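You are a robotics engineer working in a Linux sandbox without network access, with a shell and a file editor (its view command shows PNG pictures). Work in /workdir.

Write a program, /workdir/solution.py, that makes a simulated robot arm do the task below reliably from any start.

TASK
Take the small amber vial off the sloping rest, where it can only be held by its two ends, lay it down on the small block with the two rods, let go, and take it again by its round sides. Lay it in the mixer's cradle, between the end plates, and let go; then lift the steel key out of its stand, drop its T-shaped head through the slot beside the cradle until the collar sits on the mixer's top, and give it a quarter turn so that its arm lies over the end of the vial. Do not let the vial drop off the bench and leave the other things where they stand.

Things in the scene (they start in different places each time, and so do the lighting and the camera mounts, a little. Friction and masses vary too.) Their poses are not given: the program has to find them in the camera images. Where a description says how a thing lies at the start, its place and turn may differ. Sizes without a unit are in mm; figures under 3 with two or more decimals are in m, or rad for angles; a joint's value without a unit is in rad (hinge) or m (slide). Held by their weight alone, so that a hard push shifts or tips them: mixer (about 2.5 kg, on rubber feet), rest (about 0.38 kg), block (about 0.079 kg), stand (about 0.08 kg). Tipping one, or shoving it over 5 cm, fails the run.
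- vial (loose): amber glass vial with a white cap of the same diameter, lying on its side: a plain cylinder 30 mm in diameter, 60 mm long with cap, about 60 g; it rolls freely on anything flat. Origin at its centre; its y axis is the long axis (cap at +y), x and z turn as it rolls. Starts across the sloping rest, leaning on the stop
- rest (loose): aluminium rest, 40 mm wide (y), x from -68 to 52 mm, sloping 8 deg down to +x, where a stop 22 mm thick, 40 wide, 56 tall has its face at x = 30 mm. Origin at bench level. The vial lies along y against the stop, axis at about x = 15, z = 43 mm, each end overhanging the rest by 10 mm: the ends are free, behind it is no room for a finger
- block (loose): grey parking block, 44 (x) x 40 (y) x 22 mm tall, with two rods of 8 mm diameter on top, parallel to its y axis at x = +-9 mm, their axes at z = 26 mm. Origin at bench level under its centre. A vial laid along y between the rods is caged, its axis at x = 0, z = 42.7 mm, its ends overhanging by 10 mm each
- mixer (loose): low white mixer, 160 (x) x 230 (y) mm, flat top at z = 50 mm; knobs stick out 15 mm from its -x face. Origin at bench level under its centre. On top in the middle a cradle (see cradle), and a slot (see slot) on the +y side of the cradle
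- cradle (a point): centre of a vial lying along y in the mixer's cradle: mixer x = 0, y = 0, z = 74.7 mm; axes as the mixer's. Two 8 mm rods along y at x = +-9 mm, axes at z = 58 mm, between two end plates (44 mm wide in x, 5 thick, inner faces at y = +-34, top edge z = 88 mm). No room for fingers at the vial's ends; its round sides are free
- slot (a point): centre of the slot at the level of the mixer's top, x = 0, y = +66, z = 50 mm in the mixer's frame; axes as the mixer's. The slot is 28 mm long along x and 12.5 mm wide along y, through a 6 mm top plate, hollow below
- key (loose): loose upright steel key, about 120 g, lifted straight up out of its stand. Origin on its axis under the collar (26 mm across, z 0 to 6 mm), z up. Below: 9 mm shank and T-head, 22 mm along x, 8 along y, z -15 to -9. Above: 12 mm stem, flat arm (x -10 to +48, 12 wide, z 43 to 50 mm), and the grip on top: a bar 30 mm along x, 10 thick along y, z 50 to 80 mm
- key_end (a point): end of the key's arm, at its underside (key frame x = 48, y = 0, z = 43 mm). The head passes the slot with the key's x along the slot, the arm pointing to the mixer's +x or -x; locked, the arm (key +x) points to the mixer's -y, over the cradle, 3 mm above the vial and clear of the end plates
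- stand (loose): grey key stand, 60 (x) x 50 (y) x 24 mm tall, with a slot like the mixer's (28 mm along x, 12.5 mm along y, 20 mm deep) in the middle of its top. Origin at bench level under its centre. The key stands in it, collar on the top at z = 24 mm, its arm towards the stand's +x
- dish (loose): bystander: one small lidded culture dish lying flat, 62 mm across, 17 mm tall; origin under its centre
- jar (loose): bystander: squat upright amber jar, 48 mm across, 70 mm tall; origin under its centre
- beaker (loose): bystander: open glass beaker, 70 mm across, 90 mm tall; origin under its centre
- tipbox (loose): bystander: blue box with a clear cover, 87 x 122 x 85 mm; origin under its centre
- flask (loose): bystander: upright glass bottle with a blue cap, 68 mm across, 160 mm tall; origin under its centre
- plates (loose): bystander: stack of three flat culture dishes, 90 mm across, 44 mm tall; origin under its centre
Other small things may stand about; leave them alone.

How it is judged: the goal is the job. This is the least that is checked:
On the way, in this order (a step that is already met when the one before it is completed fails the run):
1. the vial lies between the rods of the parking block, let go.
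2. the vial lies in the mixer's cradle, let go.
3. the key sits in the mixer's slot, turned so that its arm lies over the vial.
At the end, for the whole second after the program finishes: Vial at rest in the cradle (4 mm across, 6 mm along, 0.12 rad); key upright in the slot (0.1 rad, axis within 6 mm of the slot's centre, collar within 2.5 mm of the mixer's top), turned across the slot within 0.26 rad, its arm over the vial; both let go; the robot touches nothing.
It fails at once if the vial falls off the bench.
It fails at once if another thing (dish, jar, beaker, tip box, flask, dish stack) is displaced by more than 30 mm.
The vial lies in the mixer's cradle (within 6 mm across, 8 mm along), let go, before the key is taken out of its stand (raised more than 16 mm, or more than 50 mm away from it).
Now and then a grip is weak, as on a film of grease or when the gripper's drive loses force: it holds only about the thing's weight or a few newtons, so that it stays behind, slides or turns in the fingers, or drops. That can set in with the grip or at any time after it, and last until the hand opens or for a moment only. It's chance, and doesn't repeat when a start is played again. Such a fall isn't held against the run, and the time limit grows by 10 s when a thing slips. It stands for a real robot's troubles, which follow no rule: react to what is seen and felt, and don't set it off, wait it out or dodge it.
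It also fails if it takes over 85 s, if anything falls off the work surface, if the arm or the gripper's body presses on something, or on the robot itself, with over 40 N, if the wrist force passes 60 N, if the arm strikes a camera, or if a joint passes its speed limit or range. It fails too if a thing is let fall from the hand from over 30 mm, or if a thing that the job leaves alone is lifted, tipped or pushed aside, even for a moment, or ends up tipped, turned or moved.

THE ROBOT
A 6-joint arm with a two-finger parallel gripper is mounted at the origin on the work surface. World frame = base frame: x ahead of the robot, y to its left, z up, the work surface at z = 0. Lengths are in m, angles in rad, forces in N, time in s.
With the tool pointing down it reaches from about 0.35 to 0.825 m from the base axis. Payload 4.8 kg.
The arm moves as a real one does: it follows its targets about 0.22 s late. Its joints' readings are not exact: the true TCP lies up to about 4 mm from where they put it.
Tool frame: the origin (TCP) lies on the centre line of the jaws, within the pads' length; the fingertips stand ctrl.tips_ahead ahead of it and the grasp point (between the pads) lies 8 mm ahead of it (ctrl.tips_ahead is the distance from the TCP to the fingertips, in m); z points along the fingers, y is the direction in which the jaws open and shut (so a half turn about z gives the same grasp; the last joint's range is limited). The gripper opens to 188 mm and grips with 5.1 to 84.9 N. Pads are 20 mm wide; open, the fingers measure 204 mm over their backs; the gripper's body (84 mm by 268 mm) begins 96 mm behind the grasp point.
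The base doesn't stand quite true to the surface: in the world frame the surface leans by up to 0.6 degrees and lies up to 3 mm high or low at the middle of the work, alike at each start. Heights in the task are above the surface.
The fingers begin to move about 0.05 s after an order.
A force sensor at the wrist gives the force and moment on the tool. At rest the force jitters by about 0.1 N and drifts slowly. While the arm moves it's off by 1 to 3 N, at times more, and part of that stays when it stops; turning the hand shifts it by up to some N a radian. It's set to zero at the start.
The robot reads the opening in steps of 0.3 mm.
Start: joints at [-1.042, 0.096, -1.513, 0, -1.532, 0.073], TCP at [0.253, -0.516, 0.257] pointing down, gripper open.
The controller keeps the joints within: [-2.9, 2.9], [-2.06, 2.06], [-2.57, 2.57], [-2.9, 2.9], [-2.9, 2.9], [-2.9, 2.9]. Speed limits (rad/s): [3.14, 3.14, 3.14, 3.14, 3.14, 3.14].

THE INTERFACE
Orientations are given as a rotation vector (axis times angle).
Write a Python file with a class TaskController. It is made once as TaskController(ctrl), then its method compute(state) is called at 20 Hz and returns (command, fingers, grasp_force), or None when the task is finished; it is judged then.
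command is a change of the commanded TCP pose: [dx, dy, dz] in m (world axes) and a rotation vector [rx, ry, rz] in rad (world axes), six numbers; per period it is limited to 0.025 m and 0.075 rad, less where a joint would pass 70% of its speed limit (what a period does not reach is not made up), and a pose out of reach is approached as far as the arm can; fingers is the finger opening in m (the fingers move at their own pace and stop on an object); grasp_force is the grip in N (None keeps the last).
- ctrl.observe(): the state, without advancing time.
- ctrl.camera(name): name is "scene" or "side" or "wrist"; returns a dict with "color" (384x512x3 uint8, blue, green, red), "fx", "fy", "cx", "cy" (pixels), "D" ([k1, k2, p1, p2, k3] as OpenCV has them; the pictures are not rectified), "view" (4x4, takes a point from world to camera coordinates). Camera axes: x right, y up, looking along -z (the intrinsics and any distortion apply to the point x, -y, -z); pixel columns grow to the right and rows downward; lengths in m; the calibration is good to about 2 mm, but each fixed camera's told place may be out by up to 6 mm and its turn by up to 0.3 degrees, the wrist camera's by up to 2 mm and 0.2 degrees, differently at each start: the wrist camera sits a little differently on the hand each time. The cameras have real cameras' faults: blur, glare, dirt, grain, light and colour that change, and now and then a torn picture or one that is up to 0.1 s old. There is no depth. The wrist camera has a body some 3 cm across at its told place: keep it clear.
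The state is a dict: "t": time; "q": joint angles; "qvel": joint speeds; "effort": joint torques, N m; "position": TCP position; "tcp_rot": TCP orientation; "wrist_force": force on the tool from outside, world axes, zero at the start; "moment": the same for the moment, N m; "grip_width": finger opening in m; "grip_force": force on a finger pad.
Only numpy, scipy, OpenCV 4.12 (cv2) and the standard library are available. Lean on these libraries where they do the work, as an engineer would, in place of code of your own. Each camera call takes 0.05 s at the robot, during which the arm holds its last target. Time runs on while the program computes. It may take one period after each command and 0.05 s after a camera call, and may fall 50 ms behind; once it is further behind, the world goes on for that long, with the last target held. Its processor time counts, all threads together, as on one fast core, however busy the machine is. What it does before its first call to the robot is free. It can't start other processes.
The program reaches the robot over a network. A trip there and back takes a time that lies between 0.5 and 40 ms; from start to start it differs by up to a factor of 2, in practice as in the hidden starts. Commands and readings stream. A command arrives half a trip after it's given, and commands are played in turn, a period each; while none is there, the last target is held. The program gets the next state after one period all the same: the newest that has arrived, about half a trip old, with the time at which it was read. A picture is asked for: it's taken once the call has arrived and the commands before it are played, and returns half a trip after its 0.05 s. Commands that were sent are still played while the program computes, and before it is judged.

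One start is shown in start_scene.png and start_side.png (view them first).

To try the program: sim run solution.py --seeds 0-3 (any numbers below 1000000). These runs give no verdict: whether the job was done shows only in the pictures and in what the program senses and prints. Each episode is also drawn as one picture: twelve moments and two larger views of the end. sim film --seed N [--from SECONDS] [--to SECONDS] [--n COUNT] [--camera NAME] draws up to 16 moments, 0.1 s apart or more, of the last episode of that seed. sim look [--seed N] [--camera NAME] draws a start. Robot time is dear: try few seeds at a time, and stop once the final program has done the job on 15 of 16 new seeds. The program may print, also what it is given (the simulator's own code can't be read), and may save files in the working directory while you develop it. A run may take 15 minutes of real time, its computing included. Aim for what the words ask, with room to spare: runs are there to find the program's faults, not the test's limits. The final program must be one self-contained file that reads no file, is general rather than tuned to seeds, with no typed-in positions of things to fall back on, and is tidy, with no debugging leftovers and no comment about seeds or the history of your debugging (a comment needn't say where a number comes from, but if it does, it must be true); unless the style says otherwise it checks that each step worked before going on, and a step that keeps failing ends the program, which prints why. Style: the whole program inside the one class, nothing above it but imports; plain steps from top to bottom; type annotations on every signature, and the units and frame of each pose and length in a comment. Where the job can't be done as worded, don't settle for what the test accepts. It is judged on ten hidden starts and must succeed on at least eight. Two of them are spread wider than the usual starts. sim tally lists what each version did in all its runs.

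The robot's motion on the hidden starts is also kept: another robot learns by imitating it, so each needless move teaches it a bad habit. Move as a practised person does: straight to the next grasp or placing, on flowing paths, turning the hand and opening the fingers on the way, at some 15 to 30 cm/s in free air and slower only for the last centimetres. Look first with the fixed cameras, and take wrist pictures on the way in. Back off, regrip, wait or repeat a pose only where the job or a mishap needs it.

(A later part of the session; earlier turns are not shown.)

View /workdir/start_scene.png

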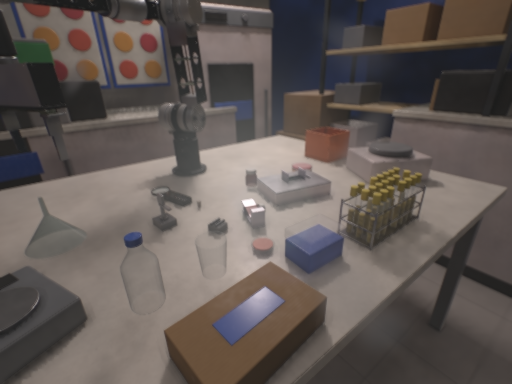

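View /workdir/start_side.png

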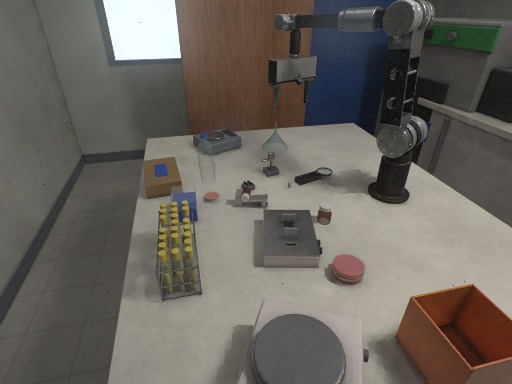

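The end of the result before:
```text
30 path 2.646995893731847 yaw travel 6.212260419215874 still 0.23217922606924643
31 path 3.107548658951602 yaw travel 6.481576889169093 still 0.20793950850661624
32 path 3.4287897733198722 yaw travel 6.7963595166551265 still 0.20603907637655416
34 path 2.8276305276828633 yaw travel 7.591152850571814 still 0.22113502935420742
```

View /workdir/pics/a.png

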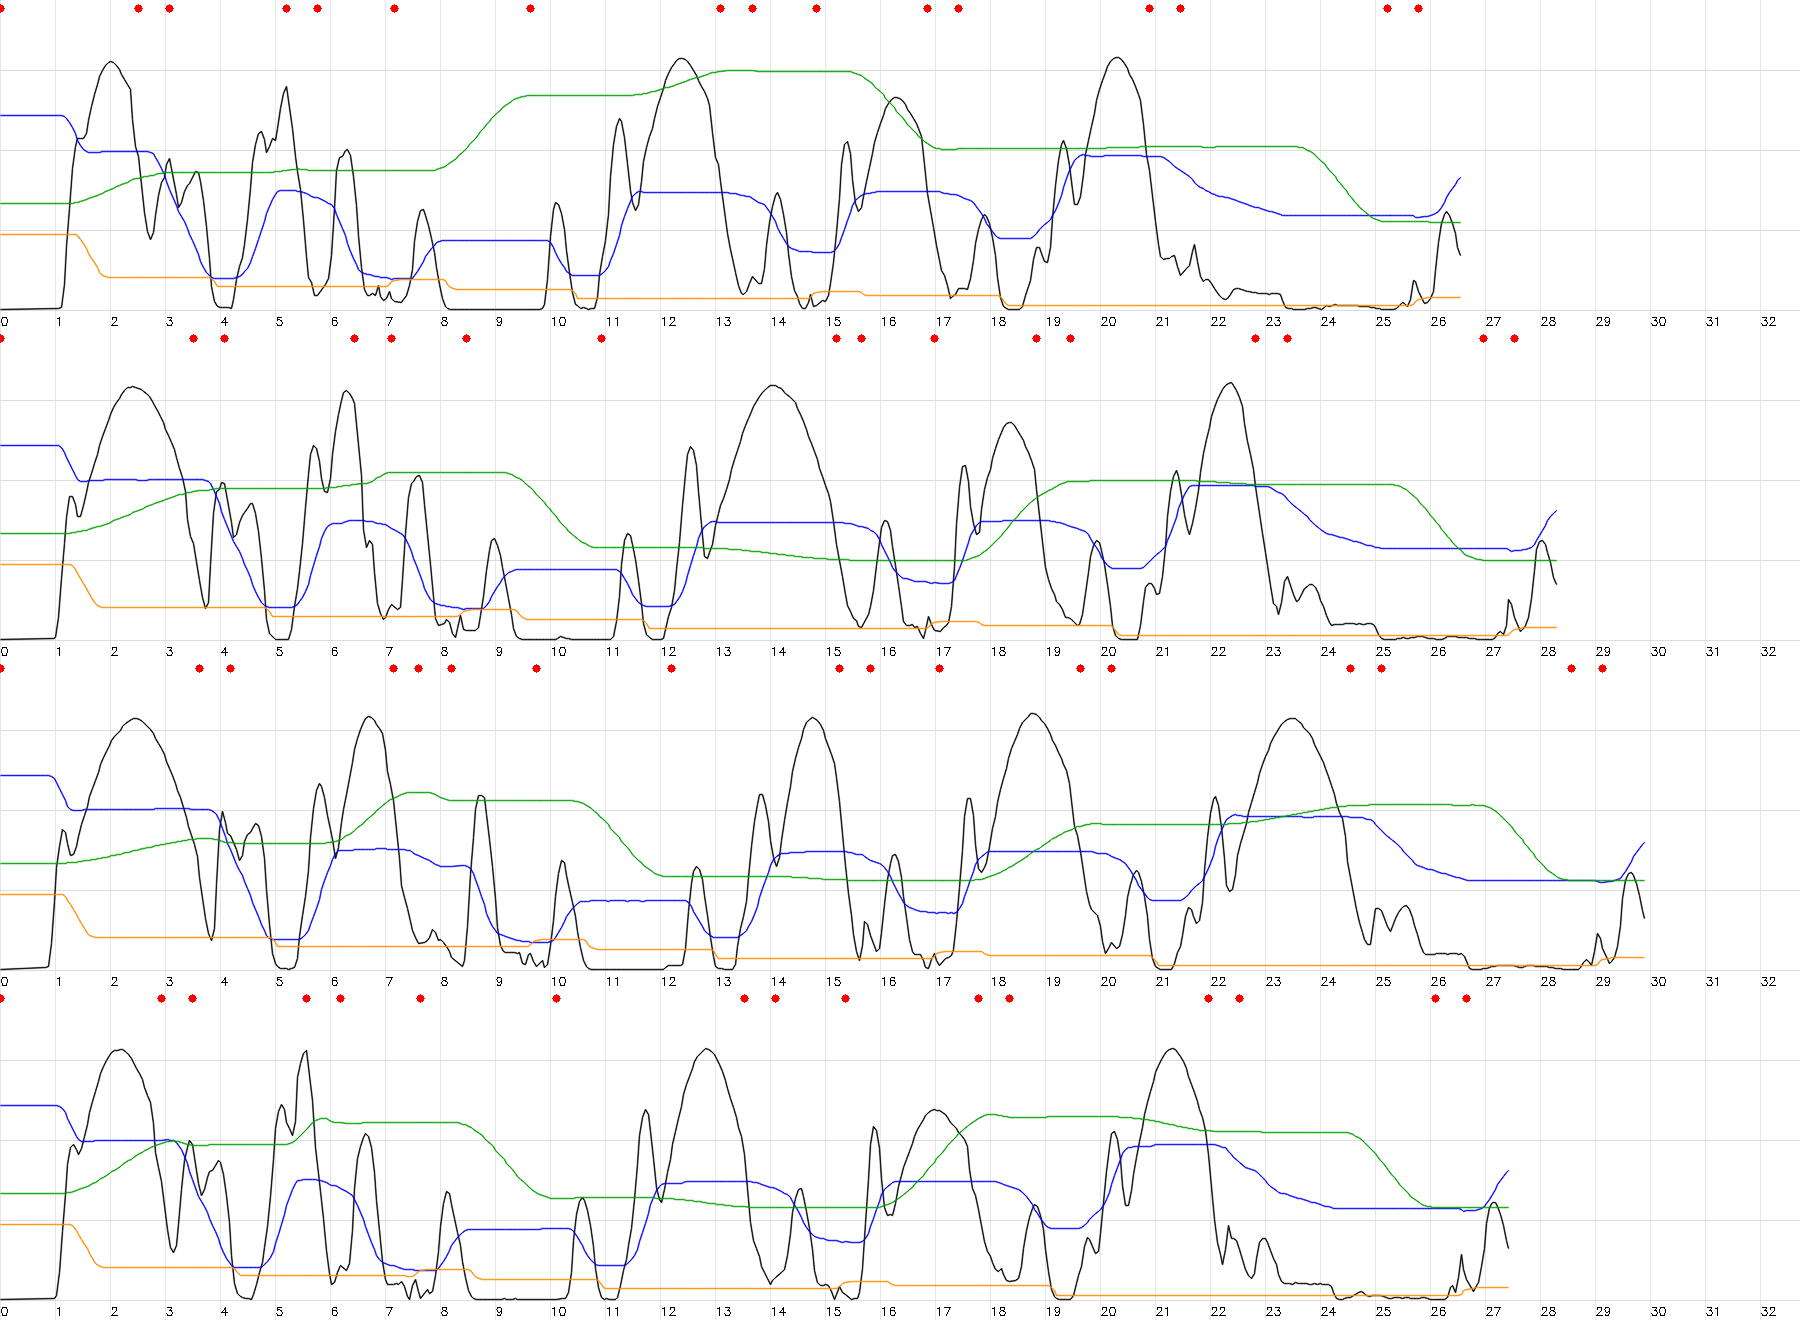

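```bash
cd /workdir && sed -n 1,420p solution.py
```

```bash
cd /workdir && sed -n 421,800p solution.py; awk 'length>120{print FILENAME": "FNR": "length}' solution.py; wc -l solution.py
```

```text
from operator import itemgetter
from typing import Any, Callable, Generator, Optional, Sequence

import cv2
import numpy as np
from scipy.spatial.transform import Rotation


class TaskController:
    """Moves the vial from the rest over the block into the mixer's cradle and locks the key over it.

    Lengths are in m, angles in rad and forces in N unless a comment says mm. A pose is a 4x4 matrix,
    in the world frame unless a comment names another. The hand frame has its origin at the grasp
    point, x towards the wrist camera, y along the jaws' travel and z up the fingers. A hand place is
    [x, y, z, yaw, pitch] of that frame in the world.
    """

    Steps = Generator[tuple, None, Any]  # yields one command a period

    class Mishap(Exception):
        """A step went wrong in a way that another try may mend."""

    PERIOD = 0.05  # s
    SPEED = 0.32  # m/s, peak in free air
    ACCELERATION = 1.3  # m/s^2, peak
    TURN_SPEED = 1.4  # rad/s, peak
    LEAD = 0.11  # s by which commands run ahead of the plan, to offset the arm's lag
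    CREEP = 0.02  # m/s, while feeling for contact
    WRIST_RANGE = 2.8  # rad, usable range of the last joint
    GRASP_AHEAD = 0.008  # m from the TCP to the grasp point, along the fingers
    START = (0.253, -0.516, 0.249, -1.115, 0.0)  # hand place the arm is commanded to when the program begins
    CRUISE = 0.145  # m, world z of the grasp point in transit, empty or with the vial
    KEY_CRUISE = 0.19  # m, the same with the key hanging below the fingers
    LOOKOUT = 0.27  # m, the same while looking for a dropped thing
    GRIP = 20.0  # N
    TOUCH = 3.5  # N, rise of the upward force that counts as contact
    TRIES = 6

    ON_REST = (0.015, 0.0, 0.043)  # m, vial's centre in the rest's frame
    ON_BLOCK = (0.0, 0.0, 0.0427)  # m, vial's centre in the block's frame
    CRADLE = (0.0, 0.0, 0.0747)  # m, vial's centre in the mixer's frame
    SLOT = (0.0, 0.066, 0.050)  # m, seated key's origin in the mixer's frame
    IN_STAND = (0.0, 0.0, 0.024)  # m, key's origin in the stand's frame
    KEY_HOLD = (0.004, 0.0, 0.066)  # m, grasp point in the key's frame, above its centre of mass
    NUDGES = ((0, 0), (0, 0), (0.003, 0), (-0.003, 0), (0, 0.002), (0, -0.002))  # m, mixer's frame, after each miss

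    # For measuring with the wrist camera: radius (m), doubt about the height (m), least share of the outline
    # that must be confirmed, and the turns (rad) by which the fixed cameras may have been deceived.
    SIGHTING = {
        "vial": (0.05, 0.001, 0.22, ()),
        "key": (0.04, 0.001, 0.22, ()),
        "rest": (0.06, 0.002, 0.25, ()),
        "block": (0.03, 0.0005, 0.3, (np.pi / 2,)),
        "stand": (0.04, 0.002, 0.27, ()),
        "mixer": (0.11, 0.002, 0.3, ()),
    }

    SPACING = {"mixer": 0.004, "key top": 0.0006}  # m between outline points, where not 0.0015

    # Evidence maps of a picture: 0 to 7 are edges by direction, then these.
    DARK, LIGHT, AMBER, BLUE, HOLE = range(8, 13)

    def __init__(self, ctrl: Any) -> None:
        cv2.setNumThreads(1)
        self.ctrl = ctrl
        self.shapes = self._make_shapes()
        self.patches = self._make_patches()
        self.templates = {name: self._make_templates(name) for name in self.patches}
        self.state: dict = {}
        self.poses: dict[str, np.ndarray] = {}  # pose of each thing, m, world
        self.runners_up: dict[str, np.ndarray] = {}  # second guess for things not yet seen from near, m, world
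        self.amber_at_start: list[np.ndarray] = []  # what else is amber in the fixed cameras' pictures
        self.held: Optional[str] = None
        self.held_width = 0.0  # m, jaw opening on the held thing
        self.grip = np.eye(4)  # pose of the held thing, m, hand frame
        self.firm_grip = np.eye(4)  # the same, had it not slipped since it was taken or last touched something
        self.asides: list[float] = []  # hand-frame y, m, at which held things have been seen
        self.misses = 0  # times the key's head has missed the slot
        self.mount = np.eye(4)  # told pose of the wrist camera, m, hand frame
        self.goal = np.array(self.START)  # hand place at which the moves under way will end
        self.planned = self.goal.copy()  # hand place planned for this period
        self.sent = self._frame(self.goal)  # commanded hand pose, m, world
        self.moves: list[list] = []  # overlapping moves: [change of hand place, periods, periods left]
        self.opening = 0.188  # m, commanded jaw opening
        self.job = self._job()

    def compute(self, state: dict) -> Optional[tuple]:
        self.state = state
        return next(self.job, None)

    # ------------------------------------------------------------------ the job

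    def _job(self) -> Steps:
        self._survey()
        for title, step, find in (
            ("park the vial on the block", self._park_vial, self._find_vial),
            ("lay the vial in the cradle", self._load_cradle, self._find_vial),
            ("lock the key", self._lock_key, self._find_key),
        ):
            for attempt in range(self.TRIES):
                try:
                    if attempt and not self.held:
                        yield from find()
                    yield from step()
                    break
                except self.Mishap as mishap:
                    print(f"{self.state['t']:.1f} s, trying to {title}: {mishap}")
            else:
                print(f"Stopped: could not {title} in {self.TRIES} tries.")
                return
        yield from self._finish_moves()
        print("Done: the vial lies in the cradle under the locked key.")

    def _park_vial(self) -> Steps:
        if not self.held and not self._vial_in("block", self.ON_BLOCK):
            yield from self._take_vial(by_ends=True)
        if self.held:
            yield from self._lay_vial("block", self.ON_BLOCK)

    def _load_cradle(self) -> Steps:
        if not self.held and not self._vial_in("mixer", self.CRADLE):
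            yield from self._take_vial(by_ends=False)
        if self.held and self.held_width > 0.045:  # it had dropped where only its ends were free
            yield from self._lay_vial("block", self.ON_BLOCK)
            yield from self._take_vial(by_ends=False)
        if self.held:
            yield from self._lay_vial("mixer", self.CRADLE)

    def _lock_key(self) -> Steps:
        if not self.held and not self._key_locked():
            yield from self._take_key()
        if self.held and not self._key_in_slot():
            yield from self._insert_key()
        if self.held:
            yield from self._turn_key()

    def _take_vial(self, by_ends: bool) -> Steps:
        """Pick up the vial, by its ends or by its sides as asked, unless only the other way leaves room."""
        base = "rest" if self._vial_in("rest", self.ON_REST) else "vial"
        by_ends, aside = self._free_grasp(by_ends)
        width = 0.060 if by_ends else 0.030  # m between the pads

        def grasp() -> np.ndarray:
            turn = self.poses["vial"] @ self._pose(0, 0, 0, 0 if by_ends else np.pi / 2)
            hold = self._apply(turn, np.array([aside, 0, 0]))  # m, world
            hold[2] = max(hold[2], self.ctrl.tips_ahead - self.GRASP_AHEAD + 0.007)
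            yaw = self._hand_yaw(hold, self._yaw(turn), np.pi)
            return np.r_[hold, yaw, self._lean(hold, yaw)]

        def look(picture: dict) -> float:
            if base == "rest":
                if not self._sight(picture, "rest"):
                    return 0.0
                self.poses["vial"] = self.poses["rest"] @ self._pose(*self.ON_REST)
            return self._sight(picture, "vial")

        yield from self._approach(base, grasp, look, (self.CRUISE, 0.11), width + 0.022)
        yield from self._grasp(grasp(), "vial", width)
        yield from self._lift(7)

    def _lay_vial(self, base: str, seat: Sequence[float]) -> Steps:
        """Lay the held vial on the rods of `base`; `seat` is its centre there, m, in the base's frame."""
        by_ends = self.held_width > 0.045

        def place() -> np.ndarray:
            centre = self._at(base, seat)  # m, world
            yaw = self._hand_yaw(centre, self._yaw(self.poses[base]) + (0 if by_ends else np.pi / 2), np.pi)
            pitch = self._lean(centre, yaw) if by_ends else np.arctan(self.grip[2, 1] / self.grip[0, 1])
            return self._place_holding(centre, yaw, pitch)

        def look(picture: dict) -> float:
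            return self._sight(picture, base)

        yield from self._approach(base, place, look, (self.CRUISE, 0.13), short=0.018 if by_ends else 0.0)
        high = yield from self._lower(place(), 0.005)
        if high > 0.02:
            raise self.Mishap(f"the vial met something {high * 1e3:.0f} mm above its seat")
        self._felt_lower(high)
        picture = yield from self._let_go(0.016, 0.045)
        if not (self._sight(picture, "vial") and self._vial_in(base, seat)):
            raise self.Mishap("the vial is not seen between the rods")

    def _take_key(self) -> Steps:
        """Take the key by its bar, and lift it unless it already sits in the slot."""
        base = "key" if self._key_in_slot() else "stand"

        def grasp() -> np.ndarray:
            hold = self._at("key", self.KEY_HOLD)  # m, world
            return np.r_[hold, self._hand_yaw(hold, self._yaw(self.poses["key"]), 2 * np.pi), 0.0]

        def look(picture: dict) -> float:
            if base == "key":
                return self._sight_key_on_mixer(picture)
            seen = self._sight(picture, "stand")
            self.poses["key"] = self.poses["stand"] @ self._pose(*self.IN_STAND)
            return seen

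        yield from self._approach(base, grasp, look, (self.CRUISE, 0.135), 0.036)
        yield from self._grasp(grasp(), "key", 0.010)
        if base == "stand":
            yield from self._lift(11)

    def _insert_key(self) -> Steps:
        """Lower the key's head through the slot until the collar is felt to sit on the mixer's top."""

        def place() -> np.ndarray:
            slot = self._at("mixer", np.add(self.SLOT, (*self.NUDGES[self.misses], 0)))  # m, world
            yaw = self._hand_yaw(slot, self._yaw(self.poses["mixer"]), 2 * np.pi)
            return self._place_holding(slot, yaw, np.arctan(-self.grip[0, 2] / self.grip[2, 2]))

        def look(picture: dict) -> float:
            return self._sight(picture, "mixer")

        yield from self._approach("mixer", place, look, (self.KEY_CRUISE, 0.16))
        high = yield from self._lower(place(), 0.018)
        if high > 0.006:
            self.misses += 1
            self._felt_lower(np.clip(high - 0.015, 0, 0.015))  # the head hangs 15 mm below the collar
            raise self.Mishap(f"the key stopped {high * 1e3:.0f} mm above its seat")
        self._felt_lower(high)

    def _turn_key(self) -> Steps:
        """Turn the seated key until its arm points along the mixer's -y, centre it in the slot and let go."""
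        self.grip[1, 3] = 0.0  # the jaws centre the bar, whatever the camera's offset
        axis = (self._frame(self.goal) @ self.grip)[:3, 3]  # m, world
        start = self.goal[3]
        turn = self._hand_yaw(axis, self._yaw(self.poses["mixer"]) - np.pi / 2, 2 * np.pi) - start
        periods = int(10 + 15 * abs(turn))
        before = self.state["wrist_force"]  # N, world
        for k in range(1, periods + 4):
            push = self.state["wrist_force"] - before  # N, world
            axis += 1e-4 * (push - push.clip(-5, 5)).clip(-5, 5)  # give way if the key binds
            self.goal = self._place_holding(axis, start + turn * self._ease(min(k / periods, 1)), self.goal[4])
            yield from self._tick()
        self.grip[1, 3] = np.median(self.asides)  # as the camera sees it
        picture = self._picture("wrist")
        if self._sight(picture, "mixer"):
            aside = self._relative(self.poses["mixer"], picture["hand"] @ self.grip)[0, 3]  # m, mixer's frame
            if abs(aside) > 0.0015:  # the shank has play along the slot
                yield from self._wait(self._move(np.r_[-aside * self.poses["mixer"][:2, 0], 0, 0, 0]) + 2)
        picture = yield from self._let_go(0.02, 0.05)
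        _, quality = self._fit(picture, "key top", self.poses["key"], (0.002, 0.002, 0.002, 0, 0, 0.02))
        if quality < 0.15 or not self._key_locked():
            raise self.Mishap("the key is not seen locked")

    # ------------------------------------------------------------------ checks and recovery

    def _vial_in(self, base: str, seat: Sequence[float]) -> bool:
        """Whether the vial was last seen along the y axis of `base`, centred on `seat` (m, the base's frame)."""
        vial = self._relative(self.poses[base], self.poses["vial"])  # m, base's frame
        return bool((np.abs(vial[:3, 3] - seat) < (0.008, 0.009, 0.012)).all() and abs(vial[0, 1]) < 0.2)

    def _key_in_slot(self) -> bool:
        return bool(np.linalg.norm((self.poses["key"][:3, 3] - self._at("mixer", self.SLOT))[:2]) < 0.012)

    def _key_locked(self) -> bool:
        key = self._relative(self.poses["mixer"], self.poses["key"])  # m, mixer's frame
        return bool(self._key_in_slot() and abs(key[0, 3]) < 0.0045 and abs(self._yaw(key) + np.pi / 2) < 0.18)

    def _sight_key_on_mixer(self, picture: dict) -> float:
        """Measure the key and the mixer in one picture, so that the camera's own offset cancels."""
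        seen = self._sight(picture, "key")
        self._screen(picture, self.shapes["key"], self.poses["key"])
        self._sight(picture, "mixer")
        return seen

    def _find_vial(self) -> Steps:
        """Look for the vial where it last lay, then all round the hand, and last with the fixed cameras."""
        yield from self._rise_to(self.poses["vial"][2, 3] + 0.07)
        if self._sight(self._picture("wrist"), "vial"):
            return
        self.opening = 0.188
        yield from self._rise_to(self.LOOKOUT)
        if not self._hunt(self._picture("wrist"), "vial"):
            pictures = [self._picture("scene"), self._picture("side")]
            for picture, amber in zip(pictures, self.amber_at_start):
                picture["maps"][self.AMBER] -= cv2.dilate(amber, np.ones((3, 3)))
            self.poses["vial"] = self._search(pictures, "vial", self._resting_places(pictures))[0]

    def _resting_places(self, pictures: list) -> np.ndarray:
        """Where in the pictures a lying vial's centre could be, m, world."""
        places = self._busy_places(pictures) + (0, 0, 0.015)
        places = places[np.linalg.norm((places - self.poses["jar"][:3, 3])[:, :2], axis=1) > 0.035]
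        for name, half, height in (
            ("mixer", (0.08, 0.115), 0.065),
            ("mixer", (0.012, 0.012), self.CRADLE[2]),
            ("rest", (0.06, 0.02), self.ON_REST[2]),
            ("block", (0.02, 0.02), self.ON_BLOCK[2]),
        ):
            local = self._apply(np.linalg.inv(self.poses[name]), places)  # m, thing's frame
            places[(np.abs(local[:, :2]) < half).all(axis=1), 2] = height
        return places

    def _free_grasp(self, by_ends: bool) -> tuple[bool, float]:
        """Whether to take the vial by its ends, and how far (m, along the pads) from its centre, to miss its neighbours."""
        options = []
        for ends in (by_ends, not by_ends):
            half = 0.030 if ends else 0.015  # m
            fingers = np.array([(x, side * (half + y), -0.006) for x in (-0.012, 0.012) for y in (0.004, 0.02) for side in (-1, 1)])
            turn = self.poses["vial"] @ self._pose(0, 0, 0, 0 if ends else np.pi / 2)
            for aside in np.array([0, 1, -1, 2, -2]) * (0.003 if ends else 0.006):
                points = self._apply(turn, fingers + (aside, 0, 0))  # m, world
                blocked = 0
                for name in ("mixer", "rest", "block", "stand", "jar"):
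                    local = self._apply(np.linalg.inv(self.poses[name]), points)  # m, thing's frame
                    parts = self.shapes[name][:2] if name == "rest" else self.shapes[name]  # without its vial
                    blocked += self._crossed(parts, local, np.array([0, 0, 100.0])).any(axis=1).sum()
                options.append((blocked, ends, aside))
        return min(options, key=itemgetter(0))[1:]

    def _find_key(self) -> Steps:
        """Look whether the key has stayed in its stand or sits in the slot, whichever is under the hand."""
        yield from self._rise_to(self.KEY_CRUISE - 0.03)
        if "stand" in self.runners_up:  # the stand itself is still being looked for
            return
        slot = self._at("mixer", self.SLOT)  # m, world
        if np.linalg.norm(slot[:2] - self.goal[:2]) < 0.04:
            self.poses["key"] = self._pose(*slot, self.goal[3])
            seen = self._sight_key_on_mixer(self._picture("wrist"))
        else:
            self.poses["key"] = self.poses["stand"] @ self._pose(*self.IN_STAND)
            seen = self._sight(self._picture("wrist"), "key")
        if not seen:
            raise self.Mishap("the key stands neither in its stand nor in the slot, so it has fallen over")

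    # ------------------------------------------------------------------ handling

    def _approach(
        self,
        name: str,
        target: Callable[[], np.ndarray],
        look: Callable[[dict], float],
        heights: tuple[float, float],
        opening: float = 0.0,
        short: float = 0.0,
    ) -> Steps:
        """Travel to above the hand place `target()`, which `look` corrects from wrist pictures on the way.

        `heights` are the grasp point's world z, m, in transit and on arrival. The jaws go to `opening` m on
        the way, and the hand stops `short` m behind the target, so that the camera sees past a held thing.
        """

        def above() -> np.ndarray:
            place = target()
            back = short - max(hover - place[2], 0) * np.tan(place[4])  # m, against the hand's x
            return place - back * np.array([np.cos(place[3]), np.sin(place[3]), 0, 0, 0])

        cruise, hover = heights
        far = np.linalg.norm(target()[:2] - self.goal[:2]) > 0.03
        if not far:
            cruise = hover = np.clip(self.goal[2], target()[2] + 0.045, max(hover, target()[2] + 0.045))
        self._move_to_height(max(cruise, min(self.goal[2], 0.2)) if far else cruise)
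        while self.planned[2] < cruise - (0.04 if far else 0.015):
            yield from self._tick()
        periods = self._move_over(above())
        yield from self._wait(min(periods, 6))
        self.opening = opening
        if far:
            yield from self._wait(periods - 11)
            if look(self._picture("wrist")):
                self._move_over(above(), 7)
            self._move_to_height(hover, 14)
        for attempt in range(4):
            while any(change[[0, 1, 3, 4]].any() for change, _, _ in self.moves):
                yield from self._tick()
            yield from self._wait(3)
            picture = self._picture("wrist", measure_held=True)
            if look(picture) or (attempt == 1 and name != "key" and self._hunt(picture, name) and look(picture)):
                self.runners_up.pop(name, None)
                left = self._relative(picture["hand"], self._frame(above()))  # m, hand frame
                if np.linalg.norm(above()[:2] - picture["hand"][:2, 3]) < 0.01 and abs(self._yaw(left)) < 0.12:
                    return
                yield from self._catch_up()
                self._move_over(above())
        if name in self.runners_up:
            self._suppose(name, self.runners_up[name], self.poses[name])
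        raise self.Mishap(f"the {name} is not seen where it should be")

    def _catch_up(self) -> Steps:
        """If the arm rests away from its commanded pose, as after meeting a limit, command on from where it is."""
        if np.linalg.norm(self._hand()[:2, 3] - self.goal[:2]) > 0.005 or abs(self._yaw(self._relative(self._hand(), self.sent))) > 0.05:
            yield from self._finish_moves()
            yield from self._wait(8)
            self.sent = self._hand()

    def _grasp(self, place: np.ndarray, name: str, width: float) -> Steps:
        """Go down to the hand place and close on a thing that is `width` m thick."""
        self._move_to_height(place[2], self._move_over(place, 6) + 6)
        before = self.state["wrist_force"][2]  # N, world
        while self.moves:
            yield from self._tick()
            if self.state["wrist_force"][2] - before > 2.5 * self.TOUCH:
                self._halt(self._hand()[2, 3] + 0.005)
                raise self.Mishap(f"the fingers met something on their way to the {name}")
        self.opening = 0.0
        for _ in range(20):
            last = self.state["grip_width"]
            yield from self._tick()
            if self.state["grip_width"] < width + 0.005 and last - self.state["grip_width"] < 0.0005:
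                break
        if abs(self.state["grip_width"] - width) > 0.004:
            self.opening = max(width, self.state["grip_width"]) + 0.022
            yield from self._wait(5)
            raise self.Mishap(f"the jaws did not close on the {name}")
        self.held, self.held_width = name, self.state["grip_width"]
        self.grip = self._relative(self._hand(), self.poses[name])
        self.grip[1, 3] = 0.0
        self.firm_grip = self.grip.copy()

    def _lift(self, periods: int) -> Steps:
        """Ease the held thing straight up for some periods, before the next move joins in."""
        self._move_to_height(self.goal[2] + 0.025, 14)
        yield from self._wait(periods)

    def _lower(self, place: np.ndarray, slow: float) -> Steps:
        """Lower the held thing until it touches, creeping the last `slow` m to the hand place.

        Returns the height above that place, m, at which the hand stopped.
        """
        self._move_to_height(place[2] + slow, self._move_over(place, 6) + 5)
```

```text
        floor = place[2] - 0.014  # m, world z
        forces = [self.state["wrist_force"][2]]
        for _ in range(120):
            if all(left <= 2 for _, _, left in self.moves):
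                self.goal[2] = max(self.goal[2] - self.CREEP * self.PERIOD, floor)
            yield from self._tick()
            height, force = self._hand()[2, 3], self.state["wrist_force"][2]
            near = height < place[2] + slow + 0.004
            if force - np.median(forces[-10:]) > self.TOUCH * (1 if near else 2) or height < floor + 0.001:
                break
            forces.append(force)
        self._halt(height)
        yield from self._tick()
        return height - place[2]

    def _felt_lower(self, drop: float) -> None:
        """Note that contact has shown the held thing to hang `drop` m lower than it was seen."""
        hand = self._hand()
        origin = (hand @ self.grip)[:3, 3]  # m, world
        ray = origin - (hand @ self.mount)[:3, 3]  # m, world; a picture leaves the distance along it in doubt
        self.grip[:3, 3] -= drop * (ray / ray[2]) @ hand[:3, :3]
        self.firm_grip = self.grip.copy()

    def _let_go(self, wider: float, rise: float) -> Steps:
        """Open the jaws by `wider` m, take a wrist picture and start to rise by `rise` m."""
        self.poses[self.held] = self._hand() @ self.grip
        self.held, self.opening = None, self.held_width + wider
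        for _ in range(12):
            yield from self._tick()
            if self.state["grip_width"] > self.opening - 0.003:
                break
        picture = self._picture("wrist")
        self._move_to_height(self.goal[2] + rise, 14)
        yield from self._wait(4)
        return picture

    def _rise_to(self, z: float) -> Steps:
        """Come to rest at world height `z`, m, or where the hand is if that is higher."""
        self._move_to_height(max(z, self.goal[2]))
        yield from self._finish_moves()
        yield from self._wait(3)

    def _place_holding(self, point: np.ndarray, yaw: float, pitch: float) -> np.ndarray:
        """Hand place that puts the held thing's origin at `point` (m, world)."""
        turn = self._frame(np.r_[0, 0, 0, yaw, pitch])[:3, :3]
        return np.r_[point - turn @ self.grip[:3, 3], yaw, pitch]

    def _hand_yaw(self, point: np.ndarray, yaw: float, symmetry: float) -> float:
        """The equivalent of `yaw` at `point` (m, world) that is near the hand's own and leaves the last joint room."""
        options = yaw + symmetry * np.arange(-3, 4)
        joint = np.abs(self._base_angle(point) - options)
        cost = np.abs(options - self.goal[3]) + 0.8 * joint + 100 * np.maximum(joint - self.WRIST_RANGE, 0)
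        if joint[cost.argmin()] > self.WRIST_RANGE + 0.08:
            raise self.Mishap("the wrist cannot turn far enough")
        return float(options[cost.argmin()])

    @staticmethod
    def _base_angle(point: np.ndarray) -> float:
        """First joint's angle with the hand over `point` (m, world); the wrist is set 0.042 m aside."""
        return float(np.arctan2(point[1], point[0]) + 0.042 / np.hypot(point[0], point[1]))

    def _lean(self, point: np.ndarray, yaw: float) -> float:
        """Least pitch that keeps the gripper's body off the flask's cap when grasping at `point` (m, world)."""
        ahead, aside, _ = self._relative(self._pose(*point, yaw), self.poses["flask"])[:3, 3]  # m, level hand frame
        room = 0.034  # m from the flask's axis: its cap and a margin
        for pitch in np.arange(0.0, 0.55, 0.05):
            edge = 0.042 * np.cos(pitch) - 0.096 * np.sin(pitch)  # m, body's lower edge towards the flask
            if np.hypot(max(abs(ahead) - edge, 0), max(abs(aside) - 0.134, 0)) > room:
                break
        return float(-np.sign(ahead) * pitch)

    # ------------------------------------------------------------------ motion

    def _move(self, change: np.ndarray, least: int = 4) -> int:
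        """Add a smooth move of the hand place to those under way; returns how many periods it takes."""
        swing = self._base_angle(self.goal + change) - self._base_angle(self.goal)  # rad, first joint
        distance, turn = np.linalg.norm(change[:3]), max(np.linalg.norm(change[3:]), 0.75 * abs(change[3] - swing))
        time = np.pi * max(
            distance / self.SPEED / 2, np.sqrt(distance / self.ACCELERATION / 2), turn / self.TURN_SPEED / 2, np.sqrt(turn / 12)
        )
        periods = max(int(np.ceil(time / self.PERIOD)), least)
        self.moves.append([change, periods, periods])
        self.goal = self.goal + change
        return periods

    def _move_over(self, place: np.ndarray, least: int = 4) -> int:
        return self._move((place - self.goal) * (1, 1, 0, 1, 1), least)

    def _move_to_height(self, z: float, least: int = 4) -> int:
        return self._move(np.array([0, 0, z - self.goal[2], 0, 0]), least)

    def _halt(self, z: float) -> None:
        """Drop the moves under way and stay at world height `z`, m."""
        self.moves = []
        self.planned[2] = z
        self.goal = self.planned.copy()

    def _finish_moves(self) -> Steps:
        while self.moves:
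            yield from self._tick()

    def _wait(self, periods: int) -> Steps:
        for _ in range(periods):
            yield from self._tick()

    def _tick(self) -> Steps:
        """Send one period of the moves under way, and check that a held thing is still there."""
        for move in self.moves:
            move[2] -= 1
        self.moves = [move for move in self.moves if move[2]]
        place = self.goal - sum(change * self._ease(left / periods) for change, periods, left in self.moves)
        wanted = self._frame(place + (place - self.planned) * self.LEAD / self.PERIOD)
        self.planned = place
        to_tcp = np.array([0, 0, self.GRASP_AHEAD, 1])  # m, hand frame
        shift = ((wanted - self.sent) @ to_tcp)[:3]
        turn = Rotation.from_matrix(wanted[:3, :3] @ self.sent[:3, :3].T).as_rotvec()
        shift *= 0.0245 / max(np.linalg.norm(shift), 0.0245)
        turn *= 0.074 / max(np.linalg.norm(turn), 0.074)
        tcp = (self.sent @ to_tcp)[:3] + shift
        self.sent[:3, :3] = Rotation.from_rotvec(turn).as_matrix() @ self.sent[:3, :3]
        self.sent[:3, 3] = tcp - self.sent[:3, 2] * self.GRASP_AHEAD
        yield np.r_[shift, turn], self.opening, self.GRIP
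        if self.held and self.state["grip_width"] < self.held_width - 0.005:
            name, self.held = self.held, None
            self.opening = self.held_width + 0.022
            self._halt(self.planned[2])
            raise self.Mishap(f"the {name} slipped out of the fingers")

    def _hand(self) -> np.ndarray:
        """Hand pose as the joints read it, m, world."""
        pose = np.eye(4)
        pose[:3, :3] = Rotation.from_rotvec(self.state["tcp_rot"]).as_matrix() * (1, -1, -1)
        pose[:3, 3] = self.state["position"] - pose[:3, 2] * self.GRASP_AHEAD
        return pose

    @staticmethod
    def _ease(share: float) -> float:
        return (1 - np.cos(np.pi * share)) / 2

    # ------------------------------------------------------------------ finding things

    def _survey(self) -> None:
        """Find everything roughly, within about a centimetre, in the two fixed cameras."""
        pictures = [self._picture("scene"), self._picture("side")]
        places = self._busy_places(pictures)  # m, world
        neutral = np.array([0.15] * 8 + [0.5, 0.8, 0, 0, 0])  # evidence that speaks neither for nor against
        # Half length and width of each footprint, m; easy things first, and each is then masked out.
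        for name, half in (
            ("mixer", (0.08, 0.115)),
            ("stand", (0.03, 0.025)),
            ("rest", (0.06, 0.02)),
            ("jar", (0.024, 0.024)),
            ("block", (0.022, 0.02)),
            ("flask", (0.034, 0.034)),
        ):
            self._suppose(name, *self._search(pictures, name, places)[:2])
            local = self._apply(np.linalg.inv(self.poses[name]), places)  # m, thing's frame
            places = places[(np.abs(local[:, :2]) > np.add(half, 0.035)).any(axis=1)]
            for picture in pictures:
                picture["maps"][:, self._cover(picture, self.shapes[name], self.poses[name], 3)] = neutral[:, None]
        self.amber_at_start = [picture["maps"][self.AMBER] for picture in pictures]
        eye = np.linalg.inv(self.ctrl.camera("wrist")["view"])  # m, world
        self.state = self.ctrl.observe()
        self.mount = self._relative(self._hand(), eye)

    def _suppose(self, name: str, pose: np.ndarray, runner_up: np.ndarray) -> None:
        """Take a thing, with what it carries at the start, to be at `pose` rather than `runner_up` (m, world)."""
        self.poses[name], self.runners_up[name] = pose, runner_up
        if name == "rest":
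            self.poses["vial"] = pose @ self._pose(*self.ON_REST)
        if name == "stand":
            self.poses["key"] = pose @ self._pose(*self.IN_STAND)

    def _sight(self, picture: dict, name: str) -> float:
        """Measure a thing that is not held in a wrist picture, near where it is believed to be.

        Returns the share of its outline that was confirmed, or 0 if it is not seen.
        """
        radius, height_spread, least_quality, other_turns = self.SIGHTING[name]
        steps = np.arange(-7, 8) * (0.001 if name == "key" else 0.002)  # m; a slot leaves the key little play
        shifts = np.array([(x, y, 0) for x in steps for y in steps])  # m, world
        lean = 0.005 if name == "mixer" else 0.0
        spread = (0.003, 0.003, height_spread, lean, lean, 0.1)
        believed = self._pose(*self.poses[name][:3, 3], self._yaw(self.poses[name]))
        found = []
        for turn in (0.0, *other_turns):
            turned = np.array([believed @ self._pose(0, 0, 0, turn + step / radius) for step in steps])
            for start in self._scan(picture, name, turned, shifts, 3):
                pose, quality = self._fit(picture, name, start, spread)
                if name == "block":
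                    pose, contrast = self._centre_on_rods(picture, pose)
                    quality += contrast - 0.03
                doubt = 0.03 * bool(turn) + 3 * np.linalg.norm((pose - believed)[:2, 3])
                if name == "vial" and self._amber(picture, pose) < 0.05:
                    quality = 0.0
                found.append((quality - doubt, quality, pose))
        _, quality, pose = max(found, key=itemgetter(0))
        if quality < least_quality:
            return 0.0
        self.poses[name] = pose
        return quality

    def _centre_on_rods(self, picture: dict, block: np.ndarray) -> tuple[np.ndarray, float]:
        """Correct the block's pose (m, world) across its rods, whose shadows mislead the outline's fit.

        In any light the crown of each rod shows as a thin light line between two dark ones. Also returns
        the contrast of these lines, up to 0.1.
        """
        crowns = np.mgrid[-44:45, -6:7, 0:1].T[0] * (0.0005, 0.002, 0) + (0, 0, 0.029)  # m, block's frame
        pixels = self._project(picture, self._apply(block, crowns)).astype(np.float32)
        light = np.log(cv2.remap(picture["root"], pixels, None, cv2.INTER_CUBIC).mean(axis=(0, 2)) + 1)
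        clear = cv2.remap(picture["clear"], pixels + 80, None, cv2.INTER_NEAREST).mean(axis=0)
        flanks = np.maximum(light[:-10], light[10:])  # 2.5 mm to either side
        ridge = (light[5:-5] - flanks) * (clear[5:-5] > 0.5)
        pair = np.minimum(ridge[:-36], ridge[36:])  # the rods are 18 mm apart
        best = (3 * pair + ridge[:-36] + ridge[36:] - 0.15 * (flanks[:-36] + flanks[36:])).argmax()
        contrast = float(np.clip(pair[best], 0, 0.1))
        return block @ self._pose(0.0005 * (best - 21) * (contrast > 0.005), 0, 0), contrast

    def _hunt(self, picture: dict, name: str) -> bool:
        """Search a whole wrist picture for a thing that is not where it was believed to be."""
        believed = self.poses[name]
        picture["maps"] = self._evidence(picture["color"], 0.375)
        places = self._resting_places([picture]) if name == "vial" else self._busy_places([picture])  # m, world
        ends = [np.eye(4), self._pose(0, -0.016, 0, np.pi)] if name == "vial" else [np.eye(4)]  # cap at either end
        found = [(0.45 if name in ("vial", "block") else 0.35, believed)]  # small things are easily mimicked
        for pose in self._search([picture], name, places):
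            for end in ends:
                self.poses[name] = pose @ end
                found.append((self._sight(picture, name), self.poses[name]))
        self.poses[name] = max(found, key=itemgetter(0))[1]
        return self.poses[name] is not believed

    def _amber(self, picture: dict, pose: np.ndarray) -> float:
        """How much redder the glass of a vial at `pose` (m, world) is than its cap and what lies round it."""
        glass = [(x, y, 0.01) for x in (-0.006, 0.006) for y in (-0.022, -0.012, -0.002, 0.006)]  # m, vial's frame
        around = [(x, y, 0) for x in (-0.021, 0.021) for y in (-0.02, 0, 0.02)] + [(0, 0.024, 0.012)] * 3
        pixels = self._project(picture, self._apply(pose, np.array(glass + around)))
        columns, rows = np.round(pixels.clip(0, (511, 383))).astype(int).T
        red = 2 * np.log(picture["root"][rows, columns, 2] / picture["root"][rows, columns, 1])
        return float(np.quantile(red[: len(glass)], 0.3) - np.median(red[len(glass) :]))

    def _sight_held(self, picture: dict) -> None:
        """Measure how the held thing sits between the pads, where it may have slid or turned since it was taken."""
        hand, key = picture["hand"], self.held == "key"
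        firm, _ = self._fit(picture, self.held, hand @ self.firm_grip, (0.002, 0.002, 0.0002, 0, 0, 0), (6, 4, 2))
        self.asides.append(self._relative(hand, firm)[1, 3])
        # The jaws centre what they hold, so any offset along their travel is the camera's own and never changes.
        self.grip[1, 3] = self.firm_grip[1, 3] = np.median(self.asides)
        jaws = self.firm_grip[1, :3] ** 2  # marks the thing's own axis that lies along the jaws' travel
        name, shift = "key top" if key else "vial", (1 - jaws) * (0.002, 0.002, 0.003 if key else 0.0006)  # m
        turn, pitches = jaws * 0.02, np.arange(-11, 12) * 0.03  # rad
        if self.held_width > 0.045:  # held by its ends, the vial can only spin, which changes nothing
            name, turn, pitches = "vial sides", np.zeros(3), (0,)
        turned = np.array([hand @ self._frame(np.r_[0, 0, 0, 0, pitch]) @ self.firm_grip for pitch in pitches])
        shifts = np.mgrid[-10:11, 0:1, -9:1].reshape(3, -1).T * (0.0008, 0, 0.002) @ hand[:3, :3].T  # m, world
        firm, quality = self._fit(picture, name, hand @ self.firm_grip, (*shift, 0, 0, 0), (6, 3, 2))
        found = [(quality, firm)]
        for start in (hand @ self.grip, *self._scan(picture, name, turned, shifts, 5)):
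            pose, quality = self._fit(picture, name, start, (*shift, *turn), (3, 2))
            slip = self._relative(firm, pose)[2]  # tilts (rad) and slide up the fingers (m)
            doubt = 0.04 + 4 * abs(slip[3]) + 20 * max(slip[3], 0) + (0.7 if key else 0.35) * np.abs(slip[:2]).max()
            found.append((quality - doubt / (1 + self.misses), pose))  # a miss makes a slip likelier
        self.grip = self._relative(hand, max(found, key=itemgetter(0))[1])

    def _scan(self, picture: dict, name: str, turned: np.ndarray, shifts: np.ndarray, count: int) -> list:
        """The `count` poses, of `turned` (m, world) moved by `shifts` (m, world), whose outline best meets the edges."""
        middle = turned[len(turned) // 2]
        eye = self._apply(np.linalg.inv(middle), picture["eye"])  # m, thing's frame
        local, along, shade = self._outline(self.shapes[name], eye, 2 * self.SPACING.get(name, 0.0015))
        points = local @ turned[:, :3, :3].swapaxes(1, 2) + turned[:, None, :3, 3]  # m, world
        pixels = self._project(picture, points)
        along = (self._project(picture, points + 1e-4 * along @ turned[:, :3, :3].swapaxes(1, 2)) - pixels) @ (1, 1j)
        across = (1j * along / (np.abs(along) + 1e-9) * np.where(shade, shade, 1)).astype(np.complex64)
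        points = points[len(turned) // 2]
        moves = self._project(picture, points + shifts[:, None]) - self._project(picture, points)
        columns, rows = np.round(pixels.clip(-40, (552, 424))).astype(np.int32).transpose(2, 0, 1) + 80
        cells = (rows * 672 + columns)[:, None] + np.round(moves).astype(np.int32) @ np.int32((1, 672))
        slope = picture["slopes"].take(cells, mode="clip") * across.conj()[:, None]
        edge = np.maximum(slope.real, np.where(shade, 0, -1).astype(np.float32)) ** 2 - 0.3 * slope.imag**2
        clear = picture["clear"].take(cells, mode="clip").sum(axis=2)
        score = edge.sum(axis=2) / (np.maximum(clear, 0.95 * len(local) * (name == "key top")) + 0.25 * len(local))
        best = []
        for _ in range(count):
            i, j = np.unravel_index(score.argmax(), score.shape)
            best.append(self._pose(*shifts[j]) @ turned[i])
            score[max(i - 2, 0) : i + 3, np.linalg.norm(shifts - shifts[j], axis=1) < 0.005] = -1
        return best

    # ------------------------------------------------------------------ pictures

    def _picture(self, camera: str, measure_held: bool = False) -> dict:
        """Take a picture and prepare it; in one from the wrist, the fingers and what they hold are masked out."""
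        picture = self._prepare(dict(self.ctrl.camera(camera)), camera == "wrist")
        if camera == "wrist":
            if self.held and measure_held:
                self._screen(picture, self._fingers()[2:3], picture["hand"] @ self._pose(0, 0.004, 0))
                self._sight_held(picture)
            if self.held:
                self._screen(picture, self.shapes[self.held], picture["hand"] @ self.grip)
            self._screen(picture, self._fingers(), picture["hand"])
        return picture

    def _prepare(self, picture: dict, wrist: bool) -> dict:
        picture["eye"] = np.linalg.inv(picture["view"])[:3, 3]  # m, world
        picture["root"] = np.sqrt(picture["color"].astype(np.float32) + 8)
        grey = cv2.GaussianBlur(2 * np.log(picture["root"][..., 1]), (0, 0), 1.2)
        gx, gy = cv2.Sobel(grey, -1, 1, 0, scale=1 / 8), cv2.Sobel(grey, -1, 0, 1, scale=1 / 8)
        power = gx * gx + gy * gy
        norm = np.sqrt(power + 0.4 * cv2.blur(power, (7, 7)) + 0.015**2 + 3 * np.median(power[::4, ::4]))
        # Both have a border of 80 pixels, so that outlines may run off the picture.
        picture["slopes"] = np.pad((gx + 1j * gy) / norm, 80)
        picture["clear"] = np.pad(np.ones((372, 500), np.uint8), 86)
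        if wrist:
            picture["hand"] = np.linalg.inv(self.mount @ picture["view"])  # m, world
            picture["clear"][80 + 305 :] = 0  # the gripper's body
        else:
            picture["maps"] = self._evidence(picture["color"], 1.0)
        return picture

    def _screen(self, picture: dict, shape: list, pose: np.ndarray) -> None:
        """Leave out of later measurements the pixels that a shape at `pose` (m, world) covers."""
        picture["clear"][80:-80, 80:-80][self._cover(picture, shape, pose, 5)] = 0
        picture["slopes"] *= picture["clear"]

    def _cover(self, picture: dict, shape: list, pose: np.ndarray, grow: int) -> np.ndarray:
        """Which pixels a shape at `pose` (m, world) covers, grown by a square of `grow` pixels."""
        mask = np.zeros(picture["color"].shape[:2], np.uint8)
        for part in shape:
            pixels = self._project(picture, self._apply(pose, part["edges"].reshape(-1, 3)))
            cv2.fillConvexPoly(mask, cv2.convexHull(np.round(pixels).astype(np.int32)), 1)
        return cv2.dilate(mask, np.ones((grow, grow))) > 0

    @staticmethod
    def _evidence(color: np.ndarray, scale: float) -> np.ndarray:
        """Maps of directed edges and of tones, all relative to the local light."""
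        color = cv2.resize(color, None, fx=scale, fy=scale, interpolation=cv2.INTER_AREA)
        log = np.log(cv2.GaussianBlur(color.astype(np.float32), (0, 0), 0.7) + 12)
        gx, gy = cv2.Sobel(log, -1, 1, 0, scale=1 / 8), cv2.Sobel(log, -1, 0, 1, scale=1 / 8)
        xx, yy, xy = (cv2.transform(product, np.full((1, 3), 1 / 3)) for product in (gx * gx, gy * gy, gx * gy))
        power = xx + yy
        norm = power + 0.6 * cv2.GaussianBlur(power, (0, 0), 2) + 0.02**2 + 3 * np.median(power[::4, ::4])
        cos, sin = (xx - yy) / norm, 2 * xy / norm
        edges = [np.cos(angle) * cos + np.sin(angle) * sin for angle in np.arange(8, dtype=np.float32) * np.pi / 4]
        edges = [cv2.GaussianBlur(np.maximum(edge, 0.3 * edge), (0, 0), 0.7) for edge in edges]
        bench = cv2.resize(color, None, fx=0.25, fy=0.25, interpolation=cv2.INTER_AREA)
        bench = cv2.resize(cv2.medianBlur(cv2.dilate(bench, np.ones((3, 3))), 15), None, fx=4, fy=4)
        b, g, r = cv2.split(log - np.log(bench.astype(np.float32) + 12))
        dark = np.clip(-np.maximum(np.maximum(b, g), r) / 0.9, 0, 1)
        red, blue = r - (g + b) / 2, b - (g + r) / 2
        amber = np.clip((red - cv2.blur(red, (15, 15))) / 0.15, 0, 1) * np.clip(-g / 0.4, 0, 1)
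        blue = np.clip(blue / 0.4, 0, 1)
        hole = np.clip((cv2.blur(g, (13, 13)) - g) / 0.4, -1, 1)
        return np.stack(edges + [dark, 1 - dark, amber, blue, hole]).astype(np.float32)

    def _busy_places(self, pictures: list) -> np.ndarray:
        """Bench points in reach (m, world) at which every picture shows more than bare bench."""
        places = np.mgrid[0.2:0.88:0.006, -0.6:0.6:0.006, 0:1].reshape(3, -1).T
        reach = np.hypot(places[:, 0], places[:, 1])
        places = places[(reach > 0.3) & (reach < 0.88)]
        for picture in pictures:
            busy = cv2.blur(picture["maps"][:8].max(axis=0), (13, 13))
            busy = cv2.resize(busy, (512, 384))
            pixels = np.round(self._project(picture, places + (0, 0, 0.02))).astype(int)
            inside = (pixels > 20).all(axis=1) & (pixels < (492, 364)).all(axis=1)
            places = places[inside][busy[pixels[inside, 1], pixels[inside, 0]] > 0.1]
        return places

    def _search(self, pictures: list, name: str, places: np.ndarray) -> list:
        """The likeliest few poses of a thing standing at any of `places` (m, world), best first."""
        yaws = np.arange({"block": 12, "jar": 1, "flask": 1}.get(name, 24)) * np.pi / 12
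        tiles = np.floor(places[:, :2] / 0.1).astype(int) @ (1, 100)
        score = np.zeros((len(places), len(yaws)))
        for tile in np.unique(tiles):
            score[tiles == tile] = self._match(pictures, name, places[tiles == tile], yaws)
        found = []
        for _ in range(6):
            i, j = np.unravel_index(score.argmax(), score.shape)
            near = np.linalg.norm(places - places[i], axis=1) < 0.025
            score[np.ix_(near, np.cos(yaws - yaws[j]) > 0.8)] = -1
solution.py: 295: 124
solution.py: 299: 132
solution.py: 381: 137
solution.py: 499: 128
solution.py: 687: 121
solution.py: 839: 122
solution.py: 869: 121
solution.py: 947: 127
solution.py: 1008: 123
solution.py: 1020: 137
solution.py: 1050: 131
1094 solution.py
```

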